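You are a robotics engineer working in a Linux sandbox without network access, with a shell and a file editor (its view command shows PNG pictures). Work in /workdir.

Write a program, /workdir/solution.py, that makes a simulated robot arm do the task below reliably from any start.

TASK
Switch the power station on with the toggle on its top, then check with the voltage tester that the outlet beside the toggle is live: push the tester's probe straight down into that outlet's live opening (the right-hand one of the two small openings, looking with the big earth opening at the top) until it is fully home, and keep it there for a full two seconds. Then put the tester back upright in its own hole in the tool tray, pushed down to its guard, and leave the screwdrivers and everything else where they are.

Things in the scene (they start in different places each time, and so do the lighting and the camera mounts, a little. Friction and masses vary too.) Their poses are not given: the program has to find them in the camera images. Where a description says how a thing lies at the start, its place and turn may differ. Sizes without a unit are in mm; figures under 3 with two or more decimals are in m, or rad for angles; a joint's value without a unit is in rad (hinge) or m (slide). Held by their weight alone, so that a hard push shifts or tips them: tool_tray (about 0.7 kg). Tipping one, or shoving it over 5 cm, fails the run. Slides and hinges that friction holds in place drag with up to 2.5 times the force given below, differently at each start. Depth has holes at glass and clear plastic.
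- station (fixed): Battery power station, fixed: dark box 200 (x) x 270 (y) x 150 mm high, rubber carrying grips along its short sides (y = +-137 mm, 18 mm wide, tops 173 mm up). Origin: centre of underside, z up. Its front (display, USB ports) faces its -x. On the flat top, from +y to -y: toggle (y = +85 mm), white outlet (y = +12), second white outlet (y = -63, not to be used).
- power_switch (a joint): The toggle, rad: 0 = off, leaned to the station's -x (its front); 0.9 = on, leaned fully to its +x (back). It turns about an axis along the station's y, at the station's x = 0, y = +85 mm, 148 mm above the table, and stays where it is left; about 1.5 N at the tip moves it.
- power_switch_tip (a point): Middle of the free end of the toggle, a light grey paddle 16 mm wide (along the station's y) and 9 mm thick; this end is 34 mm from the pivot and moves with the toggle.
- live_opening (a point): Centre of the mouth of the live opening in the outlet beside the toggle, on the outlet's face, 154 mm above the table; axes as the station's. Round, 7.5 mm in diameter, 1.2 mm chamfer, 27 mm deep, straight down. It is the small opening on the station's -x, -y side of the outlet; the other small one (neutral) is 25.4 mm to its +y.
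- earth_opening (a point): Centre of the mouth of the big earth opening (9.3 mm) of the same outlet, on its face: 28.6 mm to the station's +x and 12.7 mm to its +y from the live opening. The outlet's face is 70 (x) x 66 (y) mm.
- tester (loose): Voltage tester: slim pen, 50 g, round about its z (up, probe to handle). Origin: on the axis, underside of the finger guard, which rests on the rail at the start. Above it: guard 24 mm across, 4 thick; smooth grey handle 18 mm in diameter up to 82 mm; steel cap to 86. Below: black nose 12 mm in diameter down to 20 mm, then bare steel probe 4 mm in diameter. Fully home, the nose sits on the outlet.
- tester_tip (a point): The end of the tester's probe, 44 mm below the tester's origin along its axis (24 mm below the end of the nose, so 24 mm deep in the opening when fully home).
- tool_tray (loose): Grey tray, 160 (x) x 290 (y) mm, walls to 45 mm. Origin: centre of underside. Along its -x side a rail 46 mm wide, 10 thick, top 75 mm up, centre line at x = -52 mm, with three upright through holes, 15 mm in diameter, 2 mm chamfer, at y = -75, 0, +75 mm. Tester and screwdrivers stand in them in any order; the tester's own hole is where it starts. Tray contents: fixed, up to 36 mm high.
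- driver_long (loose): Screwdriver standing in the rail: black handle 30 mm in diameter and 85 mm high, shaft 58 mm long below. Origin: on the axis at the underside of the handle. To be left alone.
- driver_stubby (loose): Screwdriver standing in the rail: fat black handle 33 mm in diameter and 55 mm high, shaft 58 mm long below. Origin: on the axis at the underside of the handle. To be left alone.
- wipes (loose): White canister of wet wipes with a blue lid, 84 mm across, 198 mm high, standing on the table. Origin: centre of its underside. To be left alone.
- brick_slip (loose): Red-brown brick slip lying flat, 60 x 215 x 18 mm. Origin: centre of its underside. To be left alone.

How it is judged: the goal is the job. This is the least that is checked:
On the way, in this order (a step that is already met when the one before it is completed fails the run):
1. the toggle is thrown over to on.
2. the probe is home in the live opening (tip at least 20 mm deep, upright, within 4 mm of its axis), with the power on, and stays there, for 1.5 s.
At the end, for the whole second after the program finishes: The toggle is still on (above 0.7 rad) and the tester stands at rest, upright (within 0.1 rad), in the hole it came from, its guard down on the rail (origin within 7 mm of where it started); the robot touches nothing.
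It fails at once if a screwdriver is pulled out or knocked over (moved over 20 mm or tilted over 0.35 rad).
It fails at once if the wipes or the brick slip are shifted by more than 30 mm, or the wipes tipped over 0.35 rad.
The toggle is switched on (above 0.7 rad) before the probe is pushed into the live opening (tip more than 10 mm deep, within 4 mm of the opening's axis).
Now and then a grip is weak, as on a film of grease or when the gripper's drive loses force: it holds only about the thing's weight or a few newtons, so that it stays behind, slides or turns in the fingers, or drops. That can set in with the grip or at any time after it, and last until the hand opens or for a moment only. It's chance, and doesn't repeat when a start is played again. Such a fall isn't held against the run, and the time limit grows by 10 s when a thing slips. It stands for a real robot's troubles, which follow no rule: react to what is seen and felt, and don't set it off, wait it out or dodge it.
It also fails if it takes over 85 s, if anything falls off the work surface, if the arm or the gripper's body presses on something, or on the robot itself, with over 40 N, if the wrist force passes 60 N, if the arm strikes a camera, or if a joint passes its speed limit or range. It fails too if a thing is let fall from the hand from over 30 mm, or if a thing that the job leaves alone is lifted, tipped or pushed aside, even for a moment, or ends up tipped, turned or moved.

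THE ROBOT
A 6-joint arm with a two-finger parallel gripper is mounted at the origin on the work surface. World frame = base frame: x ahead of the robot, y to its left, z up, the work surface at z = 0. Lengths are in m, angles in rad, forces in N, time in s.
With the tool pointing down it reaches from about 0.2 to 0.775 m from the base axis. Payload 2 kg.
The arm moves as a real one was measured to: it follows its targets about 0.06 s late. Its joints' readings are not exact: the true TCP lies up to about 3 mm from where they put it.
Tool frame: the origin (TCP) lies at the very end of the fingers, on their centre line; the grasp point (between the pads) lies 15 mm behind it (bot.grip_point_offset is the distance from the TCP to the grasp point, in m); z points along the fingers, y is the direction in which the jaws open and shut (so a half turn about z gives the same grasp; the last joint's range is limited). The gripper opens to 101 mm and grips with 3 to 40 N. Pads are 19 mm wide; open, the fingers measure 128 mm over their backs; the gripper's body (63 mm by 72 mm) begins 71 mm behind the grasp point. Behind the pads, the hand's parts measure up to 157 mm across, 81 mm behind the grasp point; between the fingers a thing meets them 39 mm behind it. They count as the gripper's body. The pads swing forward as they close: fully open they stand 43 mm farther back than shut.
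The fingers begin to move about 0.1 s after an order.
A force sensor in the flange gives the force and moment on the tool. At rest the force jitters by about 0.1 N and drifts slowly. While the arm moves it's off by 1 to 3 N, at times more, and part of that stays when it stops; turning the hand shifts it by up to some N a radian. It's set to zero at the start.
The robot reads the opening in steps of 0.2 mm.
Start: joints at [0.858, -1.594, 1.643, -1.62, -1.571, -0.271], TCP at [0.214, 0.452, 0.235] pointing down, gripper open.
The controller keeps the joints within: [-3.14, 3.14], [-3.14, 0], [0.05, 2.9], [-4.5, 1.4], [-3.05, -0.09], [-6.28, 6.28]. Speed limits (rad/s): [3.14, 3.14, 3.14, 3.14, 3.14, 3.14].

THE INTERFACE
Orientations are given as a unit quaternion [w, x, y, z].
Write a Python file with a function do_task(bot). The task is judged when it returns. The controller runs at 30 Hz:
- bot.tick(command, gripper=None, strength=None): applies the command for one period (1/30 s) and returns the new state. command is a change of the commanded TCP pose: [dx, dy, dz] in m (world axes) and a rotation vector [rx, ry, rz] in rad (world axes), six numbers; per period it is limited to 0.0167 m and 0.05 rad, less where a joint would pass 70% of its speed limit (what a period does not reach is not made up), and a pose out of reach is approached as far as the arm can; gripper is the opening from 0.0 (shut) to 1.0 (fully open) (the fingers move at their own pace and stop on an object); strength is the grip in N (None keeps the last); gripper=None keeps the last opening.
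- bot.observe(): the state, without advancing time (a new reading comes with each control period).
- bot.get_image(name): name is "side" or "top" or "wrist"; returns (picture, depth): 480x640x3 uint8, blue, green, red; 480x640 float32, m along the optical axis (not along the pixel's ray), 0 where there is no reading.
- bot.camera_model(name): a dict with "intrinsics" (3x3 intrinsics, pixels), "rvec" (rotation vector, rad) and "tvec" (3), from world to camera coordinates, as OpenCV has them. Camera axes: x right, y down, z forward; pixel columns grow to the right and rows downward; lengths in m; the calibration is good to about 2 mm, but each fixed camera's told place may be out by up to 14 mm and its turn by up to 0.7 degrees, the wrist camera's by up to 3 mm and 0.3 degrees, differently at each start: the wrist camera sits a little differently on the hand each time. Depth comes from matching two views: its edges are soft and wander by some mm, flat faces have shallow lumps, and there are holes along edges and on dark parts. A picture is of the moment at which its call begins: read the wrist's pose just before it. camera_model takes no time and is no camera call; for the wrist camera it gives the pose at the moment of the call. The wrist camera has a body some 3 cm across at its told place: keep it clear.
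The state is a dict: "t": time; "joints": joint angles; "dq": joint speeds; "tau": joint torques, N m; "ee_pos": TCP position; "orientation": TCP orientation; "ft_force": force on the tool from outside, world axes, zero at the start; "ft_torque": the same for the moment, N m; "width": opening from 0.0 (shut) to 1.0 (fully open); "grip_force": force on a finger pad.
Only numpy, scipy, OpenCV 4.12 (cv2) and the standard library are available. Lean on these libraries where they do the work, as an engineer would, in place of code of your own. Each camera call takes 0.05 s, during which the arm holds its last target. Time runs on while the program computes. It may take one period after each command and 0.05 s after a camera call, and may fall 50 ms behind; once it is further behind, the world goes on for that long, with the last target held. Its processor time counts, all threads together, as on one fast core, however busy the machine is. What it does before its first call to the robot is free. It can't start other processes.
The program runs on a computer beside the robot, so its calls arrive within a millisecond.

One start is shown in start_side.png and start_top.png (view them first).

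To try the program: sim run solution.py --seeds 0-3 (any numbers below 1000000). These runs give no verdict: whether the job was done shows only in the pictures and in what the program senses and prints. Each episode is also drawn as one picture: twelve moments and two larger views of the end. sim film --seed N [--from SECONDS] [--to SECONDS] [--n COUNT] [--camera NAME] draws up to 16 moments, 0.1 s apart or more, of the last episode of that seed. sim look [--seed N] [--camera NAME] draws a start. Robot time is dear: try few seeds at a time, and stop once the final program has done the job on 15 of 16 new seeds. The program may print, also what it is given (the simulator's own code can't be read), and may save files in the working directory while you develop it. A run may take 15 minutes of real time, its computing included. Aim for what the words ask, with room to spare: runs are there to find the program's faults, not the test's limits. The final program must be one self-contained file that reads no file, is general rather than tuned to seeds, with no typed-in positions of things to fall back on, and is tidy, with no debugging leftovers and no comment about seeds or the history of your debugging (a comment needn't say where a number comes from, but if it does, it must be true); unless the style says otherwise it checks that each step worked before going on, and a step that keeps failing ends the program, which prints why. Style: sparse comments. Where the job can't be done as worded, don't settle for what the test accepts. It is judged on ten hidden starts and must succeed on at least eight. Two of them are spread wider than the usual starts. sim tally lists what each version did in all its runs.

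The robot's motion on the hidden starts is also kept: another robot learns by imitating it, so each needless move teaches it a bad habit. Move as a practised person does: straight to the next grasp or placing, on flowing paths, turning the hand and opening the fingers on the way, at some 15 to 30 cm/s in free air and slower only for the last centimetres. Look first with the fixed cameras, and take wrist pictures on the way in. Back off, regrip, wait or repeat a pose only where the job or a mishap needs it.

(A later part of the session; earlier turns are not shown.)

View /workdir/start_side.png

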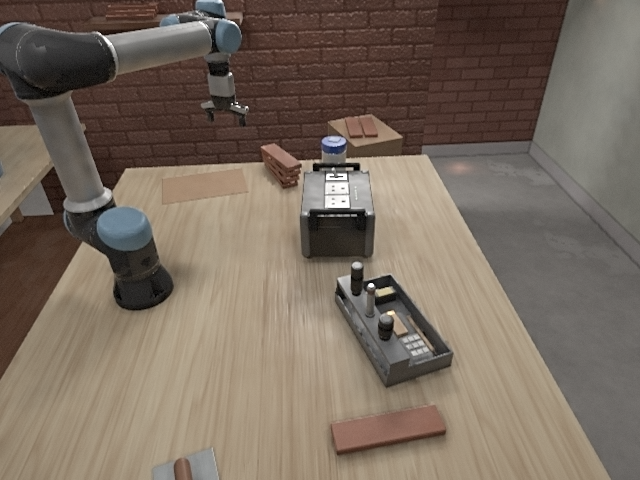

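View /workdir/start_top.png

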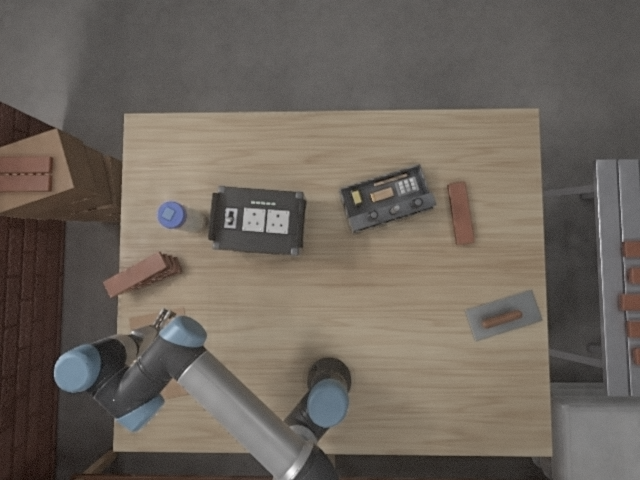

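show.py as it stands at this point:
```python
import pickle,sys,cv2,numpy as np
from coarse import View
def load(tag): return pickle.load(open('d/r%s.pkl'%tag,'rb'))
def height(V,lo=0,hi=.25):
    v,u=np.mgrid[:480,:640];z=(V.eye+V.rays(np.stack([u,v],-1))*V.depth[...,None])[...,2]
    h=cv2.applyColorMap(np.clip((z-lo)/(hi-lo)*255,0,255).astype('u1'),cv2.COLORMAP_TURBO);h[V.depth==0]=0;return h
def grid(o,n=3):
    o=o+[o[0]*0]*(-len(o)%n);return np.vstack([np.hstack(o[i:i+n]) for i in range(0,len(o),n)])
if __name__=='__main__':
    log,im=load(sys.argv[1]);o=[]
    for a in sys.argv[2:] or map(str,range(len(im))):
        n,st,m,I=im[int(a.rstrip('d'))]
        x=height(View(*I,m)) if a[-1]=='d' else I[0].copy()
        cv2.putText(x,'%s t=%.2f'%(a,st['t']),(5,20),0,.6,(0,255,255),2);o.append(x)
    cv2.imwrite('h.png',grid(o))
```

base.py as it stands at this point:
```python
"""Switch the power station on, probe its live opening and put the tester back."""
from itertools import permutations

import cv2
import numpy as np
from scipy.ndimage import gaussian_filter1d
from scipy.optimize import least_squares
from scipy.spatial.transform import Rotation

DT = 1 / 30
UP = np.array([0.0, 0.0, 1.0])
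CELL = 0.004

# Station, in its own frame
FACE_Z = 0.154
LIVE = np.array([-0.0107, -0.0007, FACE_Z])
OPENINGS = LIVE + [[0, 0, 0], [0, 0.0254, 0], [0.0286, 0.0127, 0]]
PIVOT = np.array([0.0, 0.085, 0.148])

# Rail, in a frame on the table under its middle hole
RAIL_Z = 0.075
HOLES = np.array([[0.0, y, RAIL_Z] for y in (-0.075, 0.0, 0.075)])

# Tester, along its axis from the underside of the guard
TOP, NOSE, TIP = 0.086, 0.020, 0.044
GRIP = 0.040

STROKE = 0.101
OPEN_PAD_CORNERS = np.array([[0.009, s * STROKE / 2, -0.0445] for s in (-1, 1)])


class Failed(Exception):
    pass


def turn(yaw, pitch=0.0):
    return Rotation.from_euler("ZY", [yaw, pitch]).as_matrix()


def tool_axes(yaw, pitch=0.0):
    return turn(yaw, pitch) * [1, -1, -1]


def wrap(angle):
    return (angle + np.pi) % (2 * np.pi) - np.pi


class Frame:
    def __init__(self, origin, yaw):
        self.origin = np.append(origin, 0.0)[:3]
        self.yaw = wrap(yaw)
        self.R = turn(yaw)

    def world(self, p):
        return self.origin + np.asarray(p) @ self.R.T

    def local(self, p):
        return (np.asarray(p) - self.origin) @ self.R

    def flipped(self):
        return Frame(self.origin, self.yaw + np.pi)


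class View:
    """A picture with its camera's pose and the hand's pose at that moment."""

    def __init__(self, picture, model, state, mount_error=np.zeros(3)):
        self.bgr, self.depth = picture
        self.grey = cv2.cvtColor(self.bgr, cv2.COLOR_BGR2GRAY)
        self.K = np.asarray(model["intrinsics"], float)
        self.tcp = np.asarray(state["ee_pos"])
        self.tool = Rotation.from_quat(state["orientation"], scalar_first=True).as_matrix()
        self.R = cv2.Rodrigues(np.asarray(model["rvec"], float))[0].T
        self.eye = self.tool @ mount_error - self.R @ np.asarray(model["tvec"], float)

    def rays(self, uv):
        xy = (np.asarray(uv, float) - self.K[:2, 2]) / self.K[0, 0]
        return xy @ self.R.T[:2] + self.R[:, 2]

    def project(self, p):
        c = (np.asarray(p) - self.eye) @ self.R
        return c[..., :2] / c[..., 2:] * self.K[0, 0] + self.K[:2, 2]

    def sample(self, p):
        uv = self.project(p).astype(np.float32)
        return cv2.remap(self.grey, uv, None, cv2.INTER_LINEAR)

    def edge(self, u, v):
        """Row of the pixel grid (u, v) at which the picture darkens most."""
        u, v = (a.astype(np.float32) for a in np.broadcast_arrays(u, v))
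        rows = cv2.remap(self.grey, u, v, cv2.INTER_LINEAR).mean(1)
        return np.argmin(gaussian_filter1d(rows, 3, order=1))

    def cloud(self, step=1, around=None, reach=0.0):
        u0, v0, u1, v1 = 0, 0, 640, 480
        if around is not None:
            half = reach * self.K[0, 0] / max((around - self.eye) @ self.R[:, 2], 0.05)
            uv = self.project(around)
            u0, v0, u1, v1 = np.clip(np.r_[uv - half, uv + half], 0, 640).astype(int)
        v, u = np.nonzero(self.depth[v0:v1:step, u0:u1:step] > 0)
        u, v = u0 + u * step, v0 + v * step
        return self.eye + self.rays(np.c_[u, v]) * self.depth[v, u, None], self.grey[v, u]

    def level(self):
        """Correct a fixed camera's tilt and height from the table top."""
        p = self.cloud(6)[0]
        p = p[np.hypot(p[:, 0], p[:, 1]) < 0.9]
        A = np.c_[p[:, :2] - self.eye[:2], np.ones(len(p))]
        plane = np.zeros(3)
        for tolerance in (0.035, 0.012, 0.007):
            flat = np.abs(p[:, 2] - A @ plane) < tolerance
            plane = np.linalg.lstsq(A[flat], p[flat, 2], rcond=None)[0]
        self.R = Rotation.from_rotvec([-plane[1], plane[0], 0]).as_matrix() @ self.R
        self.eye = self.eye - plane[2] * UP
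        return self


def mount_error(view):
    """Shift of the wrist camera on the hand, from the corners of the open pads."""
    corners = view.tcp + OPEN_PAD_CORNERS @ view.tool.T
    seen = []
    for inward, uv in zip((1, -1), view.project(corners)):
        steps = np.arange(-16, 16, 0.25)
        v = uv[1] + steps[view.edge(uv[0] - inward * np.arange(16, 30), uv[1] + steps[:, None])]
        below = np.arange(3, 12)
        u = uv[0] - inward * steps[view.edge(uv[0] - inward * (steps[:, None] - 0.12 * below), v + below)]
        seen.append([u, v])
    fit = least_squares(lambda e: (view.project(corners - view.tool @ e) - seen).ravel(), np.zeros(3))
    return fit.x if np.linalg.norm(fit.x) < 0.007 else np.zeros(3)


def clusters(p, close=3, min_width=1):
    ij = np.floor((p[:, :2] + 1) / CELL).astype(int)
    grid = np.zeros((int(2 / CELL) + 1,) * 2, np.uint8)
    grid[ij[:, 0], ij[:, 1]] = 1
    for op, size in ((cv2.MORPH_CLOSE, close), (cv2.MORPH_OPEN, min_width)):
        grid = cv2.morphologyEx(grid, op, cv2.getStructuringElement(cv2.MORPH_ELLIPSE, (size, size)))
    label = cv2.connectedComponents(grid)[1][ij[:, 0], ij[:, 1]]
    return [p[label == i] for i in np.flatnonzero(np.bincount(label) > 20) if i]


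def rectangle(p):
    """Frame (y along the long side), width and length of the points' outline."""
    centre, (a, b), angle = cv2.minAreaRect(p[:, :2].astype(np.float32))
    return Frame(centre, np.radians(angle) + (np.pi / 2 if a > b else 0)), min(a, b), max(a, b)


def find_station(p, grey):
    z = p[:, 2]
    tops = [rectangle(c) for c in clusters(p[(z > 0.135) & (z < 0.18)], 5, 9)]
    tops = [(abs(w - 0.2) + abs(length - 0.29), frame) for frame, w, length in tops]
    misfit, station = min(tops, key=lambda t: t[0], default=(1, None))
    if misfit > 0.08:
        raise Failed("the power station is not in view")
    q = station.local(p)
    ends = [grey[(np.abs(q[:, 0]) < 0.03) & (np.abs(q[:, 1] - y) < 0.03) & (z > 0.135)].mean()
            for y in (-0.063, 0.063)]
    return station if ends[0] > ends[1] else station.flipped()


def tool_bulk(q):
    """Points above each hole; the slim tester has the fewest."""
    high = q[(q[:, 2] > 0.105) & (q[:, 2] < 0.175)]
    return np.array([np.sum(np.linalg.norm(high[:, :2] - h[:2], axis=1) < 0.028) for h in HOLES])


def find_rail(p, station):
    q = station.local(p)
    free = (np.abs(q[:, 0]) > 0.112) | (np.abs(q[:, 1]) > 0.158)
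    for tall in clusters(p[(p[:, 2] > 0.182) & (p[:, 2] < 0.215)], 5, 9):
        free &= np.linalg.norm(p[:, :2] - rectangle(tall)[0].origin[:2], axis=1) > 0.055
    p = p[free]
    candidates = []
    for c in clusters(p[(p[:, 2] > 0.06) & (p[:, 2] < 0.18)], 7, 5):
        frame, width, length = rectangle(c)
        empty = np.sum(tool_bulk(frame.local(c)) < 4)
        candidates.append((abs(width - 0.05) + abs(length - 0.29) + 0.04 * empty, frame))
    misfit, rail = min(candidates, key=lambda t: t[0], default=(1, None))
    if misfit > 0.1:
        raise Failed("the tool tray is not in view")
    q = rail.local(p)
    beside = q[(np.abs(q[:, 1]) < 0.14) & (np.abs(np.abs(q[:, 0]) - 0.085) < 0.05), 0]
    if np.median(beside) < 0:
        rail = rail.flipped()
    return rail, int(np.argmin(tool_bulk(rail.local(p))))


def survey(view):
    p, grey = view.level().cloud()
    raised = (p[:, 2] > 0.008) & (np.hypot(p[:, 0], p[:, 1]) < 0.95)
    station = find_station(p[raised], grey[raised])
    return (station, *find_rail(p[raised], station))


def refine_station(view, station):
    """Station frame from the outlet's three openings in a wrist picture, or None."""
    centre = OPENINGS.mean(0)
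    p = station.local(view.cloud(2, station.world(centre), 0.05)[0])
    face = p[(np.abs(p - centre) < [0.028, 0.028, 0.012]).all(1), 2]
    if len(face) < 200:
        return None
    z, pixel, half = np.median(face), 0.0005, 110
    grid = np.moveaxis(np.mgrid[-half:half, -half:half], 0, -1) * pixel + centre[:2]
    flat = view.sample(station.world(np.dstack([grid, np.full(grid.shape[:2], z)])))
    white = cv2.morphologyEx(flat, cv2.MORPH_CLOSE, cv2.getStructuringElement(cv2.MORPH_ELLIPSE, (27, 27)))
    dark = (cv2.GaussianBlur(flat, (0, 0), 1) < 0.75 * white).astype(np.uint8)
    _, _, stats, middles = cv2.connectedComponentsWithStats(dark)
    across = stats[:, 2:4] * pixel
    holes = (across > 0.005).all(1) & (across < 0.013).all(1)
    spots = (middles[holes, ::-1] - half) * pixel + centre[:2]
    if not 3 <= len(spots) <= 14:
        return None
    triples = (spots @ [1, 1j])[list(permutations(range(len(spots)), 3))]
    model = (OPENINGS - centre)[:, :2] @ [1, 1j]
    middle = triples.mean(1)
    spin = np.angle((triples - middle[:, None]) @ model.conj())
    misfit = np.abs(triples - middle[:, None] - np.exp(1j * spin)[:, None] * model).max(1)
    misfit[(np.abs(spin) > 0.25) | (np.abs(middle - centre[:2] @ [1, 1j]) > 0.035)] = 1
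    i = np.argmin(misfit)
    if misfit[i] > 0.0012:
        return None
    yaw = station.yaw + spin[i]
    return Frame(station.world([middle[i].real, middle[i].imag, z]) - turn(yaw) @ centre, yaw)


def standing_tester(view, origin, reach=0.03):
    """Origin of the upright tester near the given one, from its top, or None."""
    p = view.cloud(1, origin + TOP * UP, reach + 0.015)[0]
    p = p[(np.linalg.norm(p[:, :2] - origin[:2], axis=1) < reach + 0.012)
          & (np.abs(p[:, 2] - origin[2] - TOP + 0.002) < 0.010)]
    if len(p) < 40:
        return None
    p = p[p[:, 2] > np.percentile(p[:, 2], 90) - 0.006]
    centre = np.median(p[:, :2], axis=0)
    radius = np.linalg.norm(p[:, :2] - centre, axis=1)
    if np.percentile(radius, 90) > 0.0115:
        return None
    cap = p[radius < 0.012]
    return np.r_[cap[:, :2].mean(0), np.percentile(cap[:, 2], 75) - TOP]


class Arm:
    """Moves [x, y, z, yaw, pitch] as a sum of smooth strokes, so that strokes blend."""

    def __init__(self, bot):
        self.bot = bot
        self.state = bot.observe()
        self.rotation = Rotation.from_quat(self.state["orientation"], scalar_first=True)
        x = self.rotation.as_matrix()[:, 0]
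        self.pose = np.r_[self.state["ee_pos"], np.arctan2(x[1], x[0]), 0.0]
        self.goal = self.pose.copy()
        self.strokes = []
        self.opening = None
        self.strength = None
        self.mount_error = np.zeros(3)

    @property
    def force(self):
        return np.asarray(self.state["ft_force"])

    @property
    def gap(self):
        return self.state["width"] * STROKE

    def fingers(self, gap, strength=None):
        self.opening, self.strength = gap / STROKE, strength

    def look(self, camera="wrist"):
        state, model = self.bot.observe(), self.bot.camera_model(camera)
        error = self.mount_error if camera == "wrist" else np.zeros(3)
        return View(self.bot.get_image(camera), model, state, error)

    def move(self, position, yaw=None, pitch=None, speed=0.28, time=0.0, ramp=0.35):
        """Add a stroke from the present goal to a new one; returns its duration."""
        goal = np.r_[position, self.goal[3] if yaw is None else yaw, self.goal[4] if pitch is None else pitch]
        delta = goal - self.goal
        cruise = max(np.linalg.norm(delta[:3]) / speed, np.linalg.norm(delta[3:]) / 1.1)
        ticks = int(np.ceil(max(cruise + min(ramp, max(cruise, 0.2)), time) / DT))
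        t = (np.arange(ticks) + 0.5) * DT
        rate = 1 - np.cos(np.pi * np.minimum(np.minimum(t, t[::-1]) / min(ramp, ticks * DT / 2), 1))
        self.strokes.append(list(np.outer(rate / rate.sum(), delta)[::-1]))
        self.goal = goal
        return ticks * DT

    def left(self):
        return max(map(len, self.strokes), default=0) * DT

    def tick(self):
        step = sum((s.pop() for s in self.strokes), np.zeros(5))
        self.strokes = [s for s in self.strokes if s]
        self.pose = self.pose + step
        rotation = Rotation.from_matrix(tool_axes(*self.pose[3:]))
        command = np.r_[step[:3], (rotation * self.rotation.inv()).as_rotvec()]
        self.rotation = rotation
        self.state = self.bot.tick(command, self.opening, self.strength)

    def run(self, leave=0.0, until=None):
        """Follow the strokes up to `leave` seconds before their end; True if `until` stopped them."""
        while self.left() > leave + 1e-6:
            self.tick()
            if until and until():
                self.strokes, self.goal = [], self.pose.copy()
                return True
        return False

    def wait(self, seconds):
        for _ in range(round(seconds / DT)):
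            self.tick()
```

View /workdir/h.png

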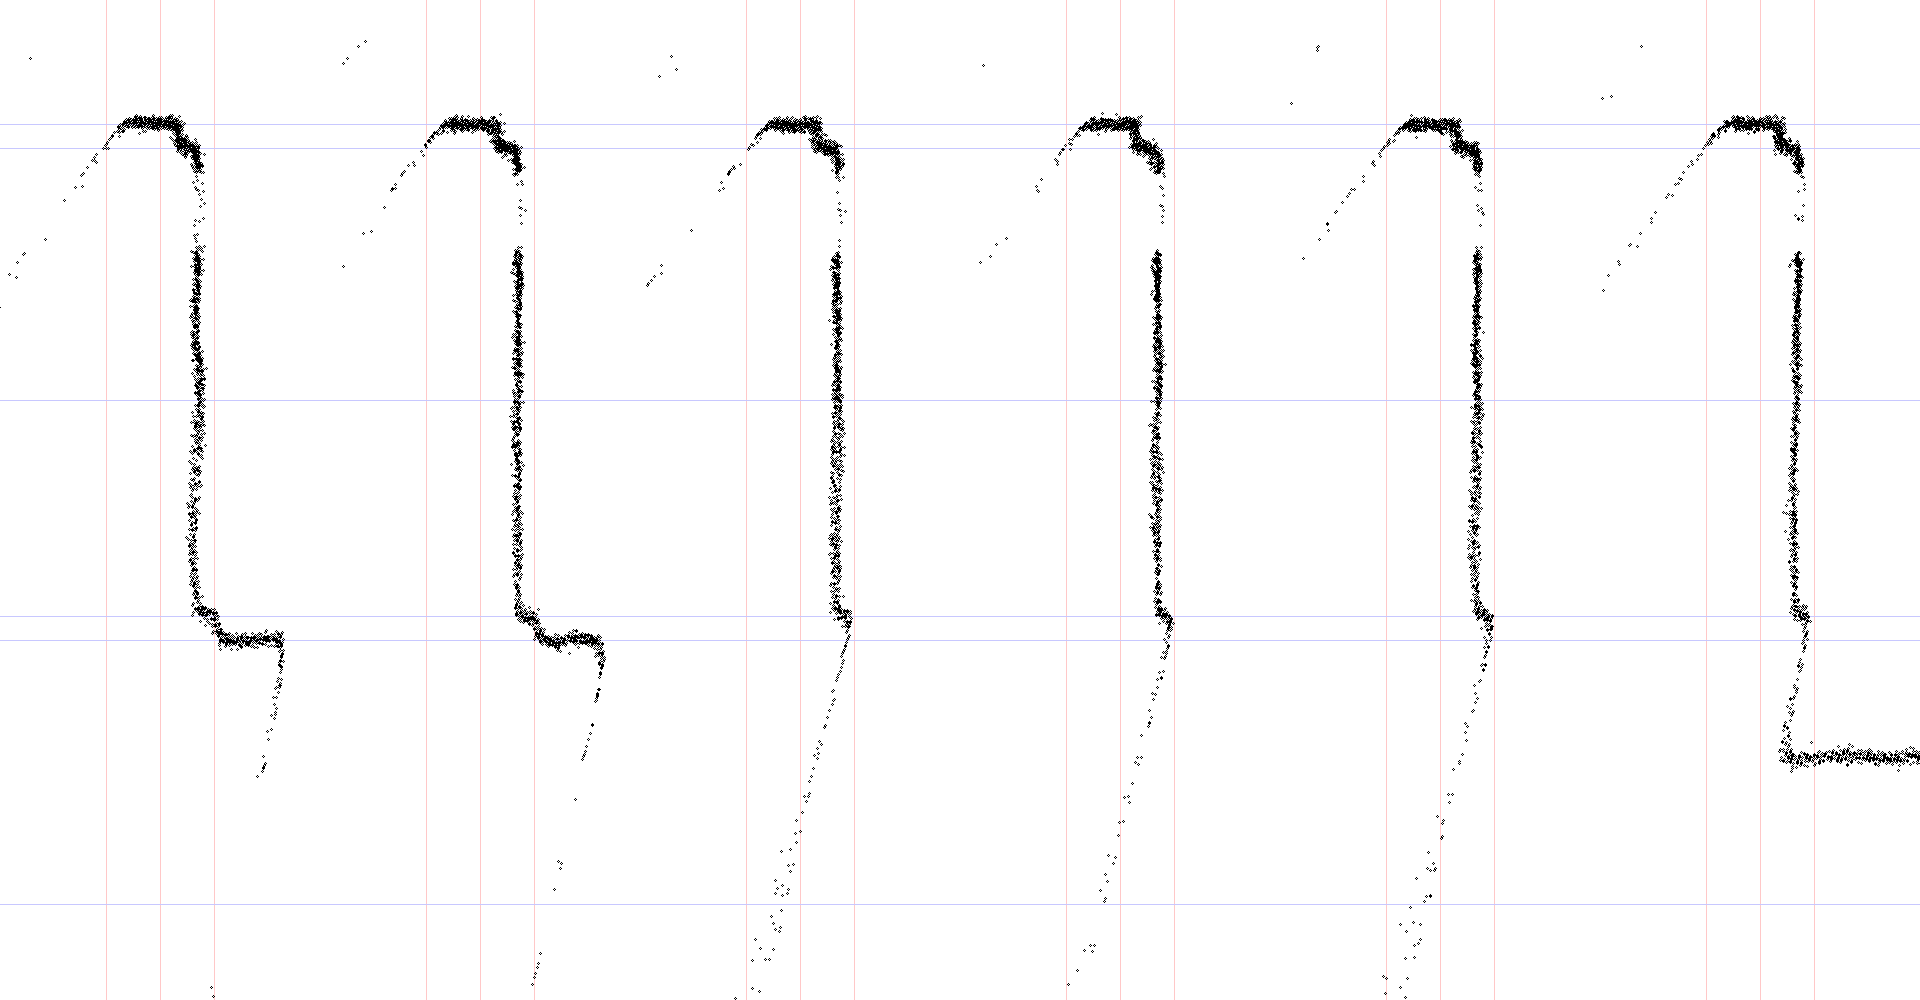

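```bash
cd /workdir; python3 - <<'E'
s=open('base.py').read()
s=s[:s.index("def standing_tester")]
s=s.replace('''TOP, NOSE, TIP = 0.086, 0.020, 0.044
GRIP = 0.040
''','''TOP, WINDOW, NOSE, TIP = 0.086, 0.0715, 0.020, 0.044
RADIUS = 0.0088
GRIP = 0.040

CLEAR_Z = 0.21
APPROACH_GAP = 0.038
STRENGTH = 30
''').replace('''for s in (-1, 1)])
''','''for s in (-1, 1)])
# Hand, camera and wrist as spheres (x, y, z, radius) in the tool frame
HAND = np.array([[0, s * y, z, r] for s in (-1, 1) for y, z, r in
                 ((0.023, -0.016, 0.009), (0.027, -0.035, 0.014), (0.033, -0.06, 0.02), (0.035, -0.09, 0.028))]
                + [[0, 0, z, 0.05] for z in (-0.125, -0.17, -0.22)]
                + [[0, 0, z, 0.07] for z in (-0.29, -0.35)] + [[0.08, 0.012, -0.173, 0.035]])
''').replace('''class Failed(Exception):
    pass
''','''class Failed(Exception):
    """The job cannot go on."""


class Mishap(Exception):
    """A step went wrong and can be tried again."""
''')
a=s.index('    """A picture with its');b=s.index("    def rays")
s=s[:a]+'''    """A picture with its camera's pose."""

    def __init__(self, picture, model):
        self.bgr, self.depth = picture
        self.grey = cv2.cvtColor(self.bgr, cv2.COLOR_BGR2GRAY)
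        self.K = np.asarray(model["intrinsics"], float)
        self.R = cv2.Rodrigues(np.asarray(model["rvec"], float))[0].T
        self.eye = -self.R @ np.asarray(model["tvec"], float)
        self.tcp = self.tool = None

'''+s[b:]
s=s.replace('''    def sample(self, p):
        uv = self.project(p).astype(np.float32)
        return cv2.remap(self.grey, uv, None, cv2.INTER_LINEAR)
''','''    def sample(self, image, p, interpolation=cv2.INTER_LINEAR):
        return cv2.remap(image, self.project(p).astype(np.float32), None, interpolation)
''').replace("view.sample(station","view.sample(view.grey, station")
a=s.index("def mount_error");b=s.index("def clusters")
s=s[:a]+'''class Mount:
    """The wrist camera's place on the hand, corrected from the corners of the open pads."""

    def __init__(self, view, state):
        tcp = np.asarray(state["ee_pos"])
        tool = Rotation.from_quat(state["orientation"], scalar_first=True).as_matrix()
        self.R = tool.T @ view.R
        self.told = (view.eye - tcp) @ tool
        corners = tcp + OPEN_PAD_CORNERS @ tool.T
        steps, below, seen = np.arange(-16, 16, 0.25), np.arange(3, 12), []
        for inward, (u, v) in zip((1, -1), view.project(corners)):
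            v += steps[view.edge(u - inward * np.arange(16, 30), v + steps[:, None])]
            u -= inward * steps[view.edge(u - inward * (steps[:, None] - 0.12 * below), v + below)]
            seen.append([u, v])
        error = least_squares(lambda e: (view.project(corners - tool @ e) - seen).ravel(), np.zeros(3)).x
        self.error = error if np.linalg.norm(error) < 0.006 else np.zeros(3)

    def apply(self, view):
        view.tool = view.R @ self.R.T
        view.tcp = view.eye - view.tool @ self.told
        view.eye = view.eye + view.tool @ self.error
        return view


'''+s[b:]
s=s.replace("return (station, *find_rail(p[raised], station))","return (p[raised], station, *find_rail(p[raised], station))")
s+='''def toggle_is_on(view, station):
    q = station.local(view.cloud(1, station.world(PIVOT + 0.03 * UP), 0.035)[0]) - PIVOT
    reach = np.hypot(q[:, 0], q[:, 2])
    end = q[(np.abs(q[:, 1]) < 0.006) & (q[:, 2] > 0.022) & (reach > 0.032) & (reach < 0.037)]
    return len(end) > 15 and np.median(np.arctan2(end[:, 0], end[:, 2])) > 0.33


def refine_hole(view, mouth):
    """Centre of the empty rail hole near `mouth`: where the camera sees past the rail's top."""
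    p = view.cloud(1, mouth, 0.02)[0]
    top = p[(np.linalg.norm(p[:, :2] - mouth[:2], axis=1) < 0.018) & (np.abs(p[:, 2] - mouth[2]) < 0.006), 2]
    if len(top) < 100:
        return None
    z, pixel, half = np.median(top), 0.0005, 40
    grid = np.moveaxis(np.mgrid[-half:half, -half:half], 0, -1) * pixel + mouth[:2]
    plane = np.dstack([grid, np.full(grid.shape[:2], z)])
    depth = view.sample(view.depth, plane, cv2.INTER_NEAREST)
    past = (depth == 0) | (depth - (plane - view.eye) @ view.R[:, 2] > 0.002)
    past = cv2.morphologyEx(past.astype(np.uint8), cv2.MORPH_OPEN, disc(7))
    _, _, stats, middles = cv2.connectedComponentsWithStats(past)
    across = stats[:, 2:4] * pixel
    holes = np.flatnonzero((across > 0.012).all(1) & (across < 0.021).all(1))
    return np.r_[(middles[holes[0], ::-1] - half) * pixel + mouth[:2], z] if len(holes) == 1 else None


def along_and_off(p, origin, axis):
    along = (p - origin) @ axis
    return along, p - origin - along[:, None] * axis


def fit_tester(view, p, origin, axis):
    """Refine the tester's origin and axis (probe to cap) on points p; None if it is not there."""
    for band in (0.004, 0.002, 0.001):
        side = unit(np.cross(axis, origin - view.eye))
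        front = np.cross(axis, side)
        along, off = along_and_off(p, origin, axis)
        skin = ((along > 0.008) & (along < 0.063) & (np.abs(off @ side) < 0.0065) & (off @ front > 0)
                & (np.abs(np.linalg.norm(off, axis=1) - RADIUS) < band))
        if skin.sum() < 60 or np.std(along[skin]) < 0.008:
            return None
        radius = np.linalg.norm(off[skin], axis=1)
        normal = off[skin] @ np.c_[side, front] / radius[:, None]
        step = np.linalg.lstsq(np.c_[normal, normal * along[skin, None]], radius - RADIUS, rcond=None)[0]
        origin = origin + np.c_[side, front] @ step[:2]
        axis = unit(axis + np.c_[side, front] @ step[2:])
    along, off = along_and_off(p, origin, axis)
    cap = along[(np.linalg.norm(off, axis=1) < 0.0035) & (np.abs(along - TOP) < 0.008)]
    if len(cap) > 12:
        origin = origin + (np.median(cap) - TOP) * axis
    return origin, axis


def standing_tester(view, near, reach):
    """Pose of the slim upright thing whose origin is within `reach` of `near`, or None."""
    p = view.cloud(1, near + TOP / 2 * UP, reach + 0.05)[0]
    q = p - near
    tops = p[(np.hypot(q[:, 0], q[:, 1]) < reach + 0.02) & (np.abs(q[:, 2] - TOP) < 0.009)]
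    for top in sorted(clusters(tops), key=lambda c: np.linalg.norm(c.mean(0) - near)):
        frame, _, length = rectangle(top)
        origin = frame.origin + (np.percentile(top[:, 2], 85) - TOP) * UP
        if 0.012 < length < 0.025 and np.linalg.norm((origin - near)[:2]) < reach:
            pose = fit_tester(view, p[np.linalg.norm(p[:, :2] - origin[:2], axis=1) < 0.025], origin, UP)
            if pose:
                return pose
    return None


def held_tester(view, origin, axis):
    """Pose of the tester between the pads in the tool frame, given the last known one; or None."""
    p = view.cloud(1, view.tcp, 0.055)[0]
    q = (p - view.tcp) @ view.tool
    near = (np.abs(q[:, 1]) < 0.012) & (np.linalg.norm(q, axis=1) < 0.09)
    p, q = p[near], q[near]
    ridge = q[np.abs(q[:, 1]) < 0.003]
    angles = lean(axis) + np.linspace(-0.5, 0.5, 41)
    fronts = np.c_[np.cos(angles), 0 * angles, -np.sin(angles)]
    votes = np.array([np.histogram(ridge @ f, 40, (-0.015, 0.035))[0] for f in fronts])
    i, j = np.unravel_index(np.argmax(votes), votes.shape)
    axis = np.cross([0, 1, 0], fronts[i])
    centre = (-0.015 + (j + 0.5) * 0.00125 - RADIUS) * fronts[i]
    along, off = along_and_off(ridge, centre, axis)
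    cap = along[np.linalg.norm(off, axis=1) < 0.004]
    start = np.median(cap) - TOP if len(cap) > 25 and abs(lean(axis)) < 0.5 else origin @ axis
    pose = fit_tester(view, p, view.tcp + view.tool @ (centre + start * axis), view.tool @ axis)
    return pose and ((pose[0] - view.tcp) @ view.tool, pose[1] @ view.tool)


def fallen_tester(view):
    """Pose of the tester however it lies, found by its red window, which gives no depth; or None."""
    blue, green, red = cv2.split(cv2.blur(view.bgr, (3, 3)).astype(np.float32))
    window = (view.depth == 0) & (red > 1.25 * green) & (red > 1.25 * blue) & (red > 30)
    window = cv2.morphologyEx(window.astype(np.uint8), cv2.MORPH_CLOSE, disc(3))
    count, labels, stats, middles = cv2.connectedComponentsWithStats(cv2.morphologyEx(window, cv2.MORPH_OPEN, disc(3)))
    yaw, rise = (a.ravel() for a in np.meshgrid(np.arange(0, 2 * np.pi, 0.08), np.arange(-0.8, 1.55, 0.08)))
    axes = np.c_[np.cos(rise) * np.cos(yaw), np.cos(rise) * np.sin(yaw), np.sin(rise)]
    for i in sorted(range(1, count), key=lambda i: -stats[i, 4])[:5]:
        rim = view.depth[cv2.dilate((labels == i).astype(np.uint8), disc(9)) > 0]
        if stats[i, 4] < 25 or np.count_nonzero(rim) < 10:
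            continue
        ray = view.rays(middles[i])
        centre = view.eye + ray * np.percentile(rim[rim > 0], 15) + 0.007 * unit(ray)
        p = view.cloud(1, centre, 0.085)[0]
        q = p[np.linalg.norm(p - centre, axis=1) < 0.06] - centre
        q = q[::len(q) // 2000 + 1]
        along = q @ axes.T
        radius = np.sqrt(np.maximum((q ** 2).sum(1)[:, None] - along ** 2, 0))
        handle = along < -0.01
        votes = (handle & (np.abs(radius - RADIUS) < 0.002)).sum(0) - 2 * (handle & (radius < 0.005)).sum(0)
        # A flat face touches a cylinder too, but then goes on beside it at the same depth.
        sight = unit(ray) - (axes @ unit(ray))[:, None] * axes
        facing = q @ (sight / np.linalg.norm(sight, axis=1, keepdims=True)).T < -0.002
        votes -= (handle & facing & (radius > 0.012) & (radius < 0.018)).sum(0)
        votes -= (handle & ~facing & (np.abs(radius - RADIUS) < 0.002)).sum(0)
        axis = axes[np.argmax(votes)]
        pose = fit_tester(view, p, centre - WINDOW * axis, axis)
        if pose:
            return pose
    return None


def hand_fits(tcp, yaw, pitch, obstacles):
    """Whether the arm reaches this pose with the hand clear of the table and the obstacles."""
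    spheres = tcp + HAND[:, :3] @ tool_axes(yaw, pitch).T
    if not 0.27 < np.hypot(*spheres[-2, :2]) < 0.76:
        return False
    for centre, radius in zip(spheres, HAND[:, 3]):
        inside = radius ** 2 - ((obstacles[:, :2] - centre[:2]) ** 2).sum(1)
        under = inside > 0
        if centre[2] < radius or np.sum(obstacles[under, 2] > centre[2] - np.sqrt(inside[under])) > 3:
            return False
    return True


class Arm:
    """Moves [x, y, z, yaw, pitch] as a sum of smooth strokes, so that strokes blend."""

    def __init__(self, bot):
        self.bot = bot
        self.state = bot.observe()
        self.opening = self.strength = None
        self.holding = False
        self.idle_force = self.force
        self.sync()
        self.mount = Mount(self.picture("wrist"), self.state)

    @property
    def force(self):
        return np.asarray(self.state["ft_force"])

    @property
    def gap(self):
        return self.state["width"] * STROKE

    def sync(self):
        """Take the resting arm's measured pose as the commanded one."""
        self.rotation = Rotation.from_quat(self.state["orientation"], scalar_first=True)
        x, y, _ = self.rotation.as_matrix().T
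        self.pose = np.r_[self.state["ee_pos"], np.arctan2(y[0], -y[1]), -np.arcsin(x[2])]
        self.stop()

    def stop(self):
        self.strokes, self.goal = [], self.pose.copy()

    def brake(self):
        step = sum((s[-1] for s in self.strokes), np.zeros(5))
        self.strokes = [list(np.outer(np.linspace(0, 1, 7)[:-1], step))]
        self.goal = self.pose + sum(self.strokes[0])

    def fingers(self, gap):
        self.opening, self.strength = gap / STROKE, STRENGTH
        self.holding = False

    def picture(self, camera):
        model = self.bot.camera_model(camera)
        return View(self.bot.get_image(camera), model)

    def look(self):
        return self.mount.apply(self.picture("wrist"))

    def move(self, position, yaw=None, pitch=None, speed=0.28, time=0.0, ramp=0.35):
        """Add a stroke from the present goal to a new one."""
        goal = np.r_[position, self.goal[3:]]
        if yaw is not None:
            goal[3] += wrap(yaw - goal[3])
            goal[3] = wrap(goal[3]) if abs(goal[3]) > 4.2 else goal[3]
        if pitch is not None:
            goal[4] = pitch
        delta = goal - self.goal
        cruise = max(np.linalg.norm(delta[:3]) / speed, np.linalg.norm(delta[3:]) / 1.0)
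        ticks = int(np.ceil(max(cruise + min(ramp, max(cruise, 0.2)), time) / DT))
        t = (np.arange(ticks) + 0.5) * DT
        rate = 1 - np.cos(np.pi * np.minimum(np.minimum(t, t[::-1]) / min(ramp, ticks * DT / 2), 1))
        self.strokes.append(list(np.outer(rate / rate.sum(), delta)[::-1]))
        self.goal = goal

    def left(self):
        return max(map(len, self.strokes), default=0) * DT

    def tick(self, extra=np.zeros(3)):
        extra = np.r_[extra, 0, 0]
        step = sum((s.pop() for s in self.strokes), extra)
        self.strokes = [s for s in self.strokes if s]
        self.pose, self.goal = self.pose + step, self.goal + extra
        rotation = Rotation.from_matrix(tool_axes(*self.pose[3:]))
        command = np.r_[step[:3], (rotation * self.rotation.inv()).as_rotvec()]
        self.rotation = rotation
        self.state = self.bot.tick(command, self.opening, self.strength)
        if self.holding and self.gap < 0.009:
            self.holding = False
            self.brake()
            raise Mishap("the tester slipped out of the fingers")

    def run(self, leave=0.0, until=lambda: False):
        """Follow the strokes through free air until `leave` seconds before their end."""
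        while self.left() > leave + 1e-6 and not until():
            self.tick()
            load = self.force - self.idle_force
            self.idle_force = self.idle_force + 0.1 * load
            if np.linalg.norm(load) > 14:
                self.stop()
                self.move(self.pose[:3] + 0.008 * unit(load), ramp=0.1)
                raise Mishap("the hand bumped into something")

    def feel(self, direction, limit):
        """Follow the strokes until something resists with `limit` newtons; True if it did."""
        while self.strokes:
            self.tick()
            if (self.idle_force - self.force) @ direction > limit:
                self.stop()
                return True
        return False

    def press(self, direction, force, travel):
        """Settle on a gentle push, advancing no more than `travel`."""
        start, steady = self.pose[:3], 0
        for _ in range(45):
            lack = force - (self.idle_force - self.force) @ direction
            steady = steady + 1 if abs(lack) < 0.35 * force else 0
            if steady >= 2 or (self.pose[:3] - start) @ direction > travel:
                return
            self.tick(direction * np.clip(lack * (5e-5 if lack > 0 else 2e-5), -0.0006, 0.0003))

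    def wait(self, seconds, until=lambda: False):
        for _ in range(round(seconds / DT)):
            if until():
                return
            self.tick()

    def travel(self, position, yaw, pitch, height):
        """Rise to `height` and head for the point at that height over `position`."""
        if self.goal[2] < height - 0.01:
            self.move(np.r_[self.goal[:2], height])
        self.run(0.4)
        self.move(np.r_[position[:2], height], yaw, pitch)


class Job:
    def __init__(self, bot):
        self.arm = Arm(bot)
        self.scene, self.station, self.rail, self.slot = survey(self.arm.picture("top"))
        self.home = None  # the tester's origin in its own hole
        self.grip = None  # the tester's origin and axis in the tool frame
        self.slipped = False
        self.switched = self.tested = False

    def run(self):
        mishap = None
        for _ in range(6):
            try:
                if mishap:
                    self.recover()
                if not self.switched:
                    self.switch_on()
                while not self.tested:
                    if not self.arm.holding:
                        self.take_from_rail()
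                    if abs(lean(self.grip[1])) < 0.25:
                        self.probe()
                    else:
                        self.put_back()
                self.put_back()
                return
            except Mishap as error:
                mishap = error
                print(f"Mishap at {self.arm.state['t']:.1f} s: {error}")
        raise Failed(f"too many mishaps, the last: {mishap}")

    def switch_on(self):
        arm = self.arm
        arm.fingers(0)
        arm.travel(self.station.world(PIVOT - [0.05, 0, 0]), self.station.yaw, 0, 0.23)
        for leave in (0.35, 0.15, 0.0):
            arm.run(leave)
            station = refine_station(arm.look(), self.station)
            if station:
                break
        else:
            raise Mishap("the outlet was not recognised")
        shift = (station.origin - self.station.origin) * [1, 1, 0]
        self.station, self.scene = station, self.scene + shift
        self.rail = Frame(self.rail.origin + shift, self.rail.yaw)

        ahead = station.R[:, 0]
        arm.move(station.world(PIVOT + [-0.036, 0, 0.022]), station.yaw, time=0.65)
        arm.run(0.15)
        arm.move(station.world(PIVOT + [-0.004, 0, 0.022]), speed=0.05, ramp=0.2)
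        arm.feel(ahead, 22)
        arm.press(ahead, 13, 0.004)
        arm.move(arm.goal[:3] - 0.012 * ahead, ramp=0.15)
        arm.move(arm.goal[:3] + 0.058 * UP)
        arm.feel(ahead, 30) if False else arm.wait(0.2)
        arm.run(0.2)
        if not toggle_is_on(arm.look(), station):
            raise Mishap("the toggle did not go over")
        self.switched = True

    def take_from_rail(self):
        arm = self.arm
        arm.fingers(APPROACH_GAP)
        origin = self.rail.world(HOLES[self.slot]) if self.home is None else self.home
        arm.travel(origin, self.rail.yaw, 0, CLEAR_Z + 0.01)
        for leave in (0.3, 0.0):
            arm.run(leave)
            view = arm.look()
            pose = standing_tester(view, origin, 0.035) or standing_tester(view, origin, 0.17)
            if pose:
                break
        else:
            raise Mishap("the tester was not seen in the rail")
        if np.linalg.norm((pose[0] - origin)[:2]) > 0.035:
            arm.move(np.r_[pose[0][:2], arm.goal[2]])
            arm.run(0.3)
        self.grasp_upright(pose[0], first=self.home is None)

    def grasp_upright(self, origin, first=False):
        arm = self.arm
        arm.move(np.r_[origin[:2], arm.goal[2]], time=0.35)
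        arm.move(origin + GRIP * UP, speed=0.16)
        arm.run(until=lambda: arm.pose[2] < origin[2] + TOP + 0.02)
        pose = standing_tester(arm.look(), origin, 0.015)
        if pose:
            origin = pose[0] + (GRIP + 0.015) * (pose[1] - UP)
            arm.move(origin + GRIP * UP, time=0.3)
        if first:
            self.home = origin
            self.scene = self.scene[np.linalg.norm(self.scene[:, :2] - origin[:2], axis=1) > 0.025]
        arm.run(0.12)
        self.close()
        self.lift()

    def close(self):
        arm = self.arm
        arm.fingers(0)
        arm.wait(1.0, until=lambda: not arm.strokes and arm.state["grip_force"] > 0.7 * STRENGTH)
        if not 0.012 < arm.gap < 0.026:
            raise Mishap("the fingers did not close on the tester")
        arm.holding, self.slipped = True, False
        self.grip = np.array([0, 0, GRIP]), -UP

    def release(self):
        self.arm.fingers(APPROACH_GAP)
        self.arm.wait(0.6, until=lambda: self.arm.gap > 0.027)

    def watch(self, first=False):
        """Take a wrist picture and update the tester's pose in the fingers from it."""
        view = self.arm.look()
        grip = held_tester(view, *self.grip)
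        if grip:
            moved = np.linalg.norm((grip[0] - TIP * grip[1]) - (self.grip[0] - TIP * self.grip[1]))
            self.slipped |= bool(moved > 0.003 and not first)
            self.grip = grip
        return view

    def lift(self):
        """Draw the tester out of its hole; if it lags behind, set it down and grip it afresh."""
        arm = self.arm
        for _ in range(3):
            start = arm.goal[:3]
            before = self.grip[0][2]
            arm.move(start + 0.03 * UP, speed=0.09, ramp=0.2)
            arm.wait(0.5, until=lambda: arm.pose[2] > start[2] + 0.013)
            self.watch(first=True)
            sag = self.grip[0][2] - before
            if sag < 0.003 and arm.state["grip_force"] > 0.4 * STRENGTH:
                return
            print("The grip is weak: gripping afresh")
            arm.brake()
            arm.move(start + max(sag - 0.002, 0) * UP, speed=0.04, ramp=0.15)
            arm.feel(-UP, 5)
            self.regrip(start)

    def regrip(self, position):
        self.release()
        self.arm.move(position, speed=0.08)
        self.arm.run(0.12)
        self.close()

    def hand_for(self, tip, yaw):
        """Position and pitch of the hand that hold the tester upright with its tip at `tip`."""
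        origin, axis = self.grip
        pitch = lean(axis) if abs(lean(axis) - self.arm.goal[4]) > 0.02 else self.arm.goal[4]
        return tip - tool_axes(yaw, pitch) @ (origin - TIP * axis), pitch

    def insert(self, mouth, depth, yaw, locate):
        """Carry the tester to a hole and seat its tip `depth` below the mouth."""
        arm = self.arm

        def aim(tip, **stroke):
            position, pitch = self.hand_for(tip, yaw)
            arm.move(position, yaw, pitch, **stroke)

        def refine():
            seen = locate(self.watch(), mouth)
            return mouth if seen is None else seen

        position, pitch = self.hand_for(np.r_[mouth[:2], CLEAR_Z], yaw)
        if abs(pitch) > 0.25:
            arm.travel(position, yaw, 0, position[2] + 0.04)
            arm.run(0.3)
        arm.travel(position, yaw, pitch, position[2])
        arm.run(0.3)
        mouth = refine()
        for offset in ([0, 0, 0], [0, 0, 0], [0.002, 0, 0], [-0.002, 0, 0], [0, 0.002, 0], [0, -0.002, 0]):
            aim(mouth + 0.014 * UP, speed=0.2, time=0.5)
            arm.run(0.1)
            mouth = refine()
            aim(mouth + offset + (arm.goal[2] - self.hand_for(mouth, yaw)[0][2]) * UP, time=0.25)
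            if depth > NOSE + 0.01:
                aim(mouth + offset - (depth - NOSE - 0.005) * UP, speed=0.09, ramp=0.2)
                arm.feel(-UP, 6) if False else None
            aim(mouth + offset - (depth - 0.001) * UP, speed=0.04, ramp=0.2)
            arm.feel(-UP, 6)
            arm.press(-UP, 5, 0.004)
            view = self.watch()
            short = (view.tcp + view.tool @ self.grip[0])[2] - TIP - (mouth[2] - depth)
            if short < 0.002:
                return
            print(f"The tester stopped {short * 1000:.0f} mm short: trying again")
            arm.move(arm.goal[:3] + (depth - short + 0.01) * UP, speed=0.1)
            arm.wait(arm.left() - 0.1)
        raise Failed("the tester will not go into the hole")

    def probe(self):
        def locate(view, _):
            self.station = refine_station(view, self.station) or self.station
            return self.station.world(LIVE)

        arm = self.arm
        self.insert(self.station.world(LIVE), TIP - NOSE, self.station.yaw, locate)
        arm.wait(2.2)
        self.tested = True
        if self.slipped or arm.state["grip_force"] < 0.4 * STRENGTH:
            print("The tester has slipped: gripping afresh")
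            self.regrip(self.station.world(LIVE) + (NOSE + GRIP) * UP)
        self.lift()

    def put_back(self):
        arm = self.arm
        pitch, yaw = lean(self.grip[1]), self.rail.yaw
        if abs(pitch) > 0.25:
            yaw = self.leaning_yaw(pitch)
        self.insert(self.home, TIP, yaw, refine_hole)
        self.release()
        arm.move(arm.goal[:3] - 0.075 * tool_axes(*arm.goal[3:])[:, 2])
        if abs(pitch) > 0.25:
            arm.travel(self.home, yaw, 0, CLEAR_Z + 0.01)
        arm.run()
        pose = standing_tester(arm.look(), self.home, 0.012)
        if not pose or pose[0][2] - self.home[2] > 0.004 or pose[1][2] < np.cos(0.08):
            raise Mishap("the tester is not standing in its hole")

    def leaning_yaw(self, pitch):
        """A side from which the leaning hand can stand the tester in its hole."""
        for side in np.radians([180, 150, 210, 120, 240, 0, 30, 330, 60, 300, 90, 270]):
            yaw = self.rail.yaw + side
            if hand_fits(self.hand_for(self.home - TIP * UP, yaw)[0], yaw, pitch, self.scene):
                return yaw
        raise Failed("there is no room to stand the tester up")

    def recover(self):
        arm = self.arm
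        arm.wait(arm.left() + 0.2)
        if arm.holding:
            self.watch()
            return
        if self.switched:
            self.release()
        if self.home is not None:
            self.fetch(*self.search())

    def search(self):
        """Look for the lost tester, first where it left the hand; returns its pose and the picture."""
        arm = self.arm
        lost_at, live = arm.goal[:3], self.station.world(LIVE)
        arm.move(np.r_[lost_at[:2], max(lost_at[2], 0.29)], pitch=0)
        arm.run()
        view = arm.look()
        pose = standing_tester(view, self.home, 0.012) or standing_tester(view, live + NOSE * UP, 0.012)
        if pose:
            return pose, view
        arm.wait(0.7)
        pose = fallen_tester(arm.look())
        for reach, swing in ((0, 0), (0.15, 0), (-0.15, 0), (0, 0.45), (0.15, 0.4), (0.15, -0.4), (0, -0.45),
                             (-0.15, -0.6), (-0.15, 0.6)):
            if pose:
                break
            bearing = np.arctan2(lost_at[1], lost_at[0]) + swing
            spot = np.clip(np.hypot(*lost_at[:2]) + reach, 0.32, 0.68) * turn(bearing)[:, 0]
            arm.move(spot + 0.33 * UP, bearing, -0.2)
            arm.run()
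            pose = fallen_tester(arm.look())
        if not pose:
            raise Failed("the dropped tester cannot be found")
        bearing = np.arctan2(pose[0][1], pose[0][0])
        middle = pose[0] + GRIP * pose[1]
        spot = min(np.hypot(*middle[:2]) - 0.03, 0.72) * turn(bearing)[:, 0]
        arm.move(spot + max(middle[2] + 0.13, CLEAR_Z + 0.01) * UP, bearing, 0)
        arm.run()
        view = arm.look()
        return fallen_tester(view) or pose, view

    def fetch(self, pose, view):
        """Pick the tester up with the fingers as nearly along it as there is room for."""
        arm = self.arm
        origin, axis = pose
        tilt = np.arccos(axis[2])
        if tilt < 0.2:
            arm.travel(origin, self.rail.yaw, 0, max(CLEAR_Z, origin[2] + TOP + 0.035))
            arm.run(0.2)
            self.grasp_upright(origin)
            return
        p = view.cloud(2)[0]
        along, off = along_and_off(p, origin, axis)
        other = (np.linalg.norm(off, axis=1) > 0.016) | (along > TOP + 0.008) | (along < -TIP)
        obstacles = np.r_[p[other & (p[:, 2] > 0.008) & (p[:, 2] < view.tcp[2] - 0.015)],
                          self.scene[np.linalg.norm(self.scene[:, :2] - origin[:2], axis=1) > 0.1]]
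        yaw = np.arctan2(-axis[1], -axis[0])
        options = [(origin + s * axis, -min(tilt, slant)) for slant in (0.8, 0.65, 0.5, 0.35)
                   for s in (0.035, 0.048, 0.024)]
        tcp, pitch = next((o for o in options if hand_fits(o[0], yaw, o[1], obstacles)), (None, None))
        if tcp is None:
            raise Failed("the dropped tester lies where the hand cannot take it")
        inward = tool_axes(yaw, pitch)[:, 2]
        start = tcp - 0.04 * inward
        arm.travel(start, yaw, 0, max(start[2], CLEAR_Z + 0.02))
        arm.run(0.3)
        arm.move(arm.goal[:3], pitch=pitch)
        arm.run(0.3)
        arm.move(start)
        arm.run()
        origin, axis = fit_tester(*self.points_near(tcp), origin, axis) or pose
        tcp = origin + ((tcp - origin) @ axis) * axis
        arm.move(tcp - 0.04 * inward, time=0.25)
        arm.move(tcp + 0.004 * inward, speed=0.04)
        if arm.feel(-UP, 4):
            arm.move(arm.goal[:3] - 0.007 * inward, ramp=0.1)
        arm.wait(arm.left())
        self.close()
        tool = tool_axes(*arm.goal[3:])
        self.grip = (origin - arm.goal[:3]) @ tool, axis @ tool
        arm.move(np.r_[arm.goal[:2], CLEAR_Z + 0.08])
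        arm.wait(0.3)
        arm.run(0.3)
        self.watch(first=True)

    def points_near(self, position):
        view = self.arm.look()
        return view, view.cloud(1, position, 0.06)[0]


def do_task(bot):
    try:
        Job(bot).run()
    except Failed as error:
        print(f"Giving up: {error}")
'''
s=s.replace('''class Frame:''','''def unit(v):
    return v / np.linalg.norm(v)


def lean(axis):
    """Angle of the tester from the fingers' direction, given its axis in the tool frame."""
    return np.arctan2(-axis[0], -axis[2])


def disc(size):
    return cv2.getStructuringElement(cv2.MORPH_ELLIPSE, (size, size))


class Frame:''').replace("cv2.getStructuringElement(cv2.MORPH_ELLIPSE, (27, 27))","disc(27)").replace("op, cv2.getStructuringElement(cv2.MORPH_ELLIPSE, (size, size)))","op, disc(size))")
s=s.replace("        arm.feel(ahead, 30) if False else arm.wait(0.2)\n","        arm.wait(0.2)\n").replace("                arm.feel(-UP, 6) if False else None\n","                arm.wait(arm.left() - 0.2)\n")
open('solution.py','w').write(s)
E
cat > off.py <<'E'
from solution import *
from show import load
import time
np.set_printoptions(precision=4,suppress=True)
def views(tag):
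    log,im=load(tag);w=[x for x in im if x[0]=='wrist'];M=Mount(View(w[0][3],w[0][2]),w[0][1])
    return [M.apply(View(I,m)) if n=='wrist' else View(I,m) for n,s,m,I in im],log,im
E
python3 - <<'E'
from off import *
V,log,im=views('17352')
_,st,r,k=survey(V[1]);st=refine_station(V[2],st);print(toggle_is_on(V[2],st),toggle_is_on(V[3],st))
h=np.array([.5176,-.1497,.075])
for i in (4,5,6):
    t=time.time();print(standing_tester(V[i],h,.035),standing_tester(V[i],h+[0,-.075,0],.17),fallen_tester(V[i]),time.time()-t)
for i in range(7,15):
    t=time.time();print(i,held_tester(V[i],np.array([0,0,.04]),-UP),time.time()-t)
for i in (8,14,15,16): print(refine_hole(V[i],h))
for i in (2,3,10,11,12): f=refine_station(V[i],st);print(f and f.world(LIVE))
for t in ('82510','62575'):
    V,log,im=views(t);_,st,r,k=survey(V[0])
    for v in V[7:]: print(standing_tester(v,r.world(HOLES[k]),.035))
E
```

```text
False True
None (array([ 0.5261, -0.2915,  0.0717]), array([ 0.0144, -0.0189,  0.9997])) None 0.035898447036743164
(array([ 0.5144, -0.1491,  0.0737]), array([ 0.0155, -0.002 ,  0.9999])) (array([ 0.5144, -0.1491,  0.0737]), array([ 0.0155, -0.002 ,  0.9999])) None 0.05410313606262207
None None None 0.250957727432251
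7 (array([-0.0023, -0.0009,  0.0401]), array([-0.0002,  0.0147, -0.9999])) 0.012755632400512695
8 (array([-0.0025, -0.0017,  0.0402]), array([ 0.0005,  0.0323, -0.9995])) 0.010291814804077148
9 (array([-0.0022, -0.0015,  0.0401]), array([-0.0024,  0.0255, -0.9997])) 0.010983705520629883
10 (array([-0.0026, -0.0007,  0.0401]), array([ 0.0052,  0.0112, -0.9999])) 0.011435747146606445
11 (array([-0.0027, -0.0016,  0.0401]), array([ 0.008 ,  0.0346, -0.9994])) 0.011813879013061523
12 (array([-0.0026, -0.001 ,  0.0401]), array([ 0.0066,  0.0221, -0.9997])) 0.010753631591796875
13 (array([-0.0033, -0.0005,  0.0399]), array([ 0.0157,  0.0156, -0.9998])) 0.013679027557373047
14 None 0.008486747741699219
[ 0.5161 -0.1496  0.0735]
[ 0.5161 -0.1497  0.0736]
[ 0.5165 -0.1494  0.0734]
[ 0.516  -0.1493  0.0735]
[0.5419 0.1921 0.152 ]
[0.5422 0.1905 0.152 ]
[0.5411 0.19   0.1526]
[0.5416 0.1902 0.1525]
[0.5411 0.1905 0.1524]
(array([0.5172, 0.3431, 0.0734]), array([-0.0015,  0.0005,  1.    ]))
(array([0.5204, 0.3446, 0.0737]), array([-0.0478, -0.0171,  0.9987]))
(array([0.5179, 0.3433, 0.074 ]), array([0.0015, 0.0121, 0.9999]))
None
(array([ 0.5527, -0.1236,  0.0729]), array([ 0.0062, -0.0017,  1.    ]))
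(array([ 0.5532, -0.1225,  0.0727]), array([-0.0225, -0.0331,  0.9992]))
(array([ 0.5528, -0.1232,  0.0729]), array([-0.0015,  0.0074,  1.    ]))
(array([ 0.553 , -0.1229,  0.0729]), array([-0.0067, -0.0044,  1.    ]))
```

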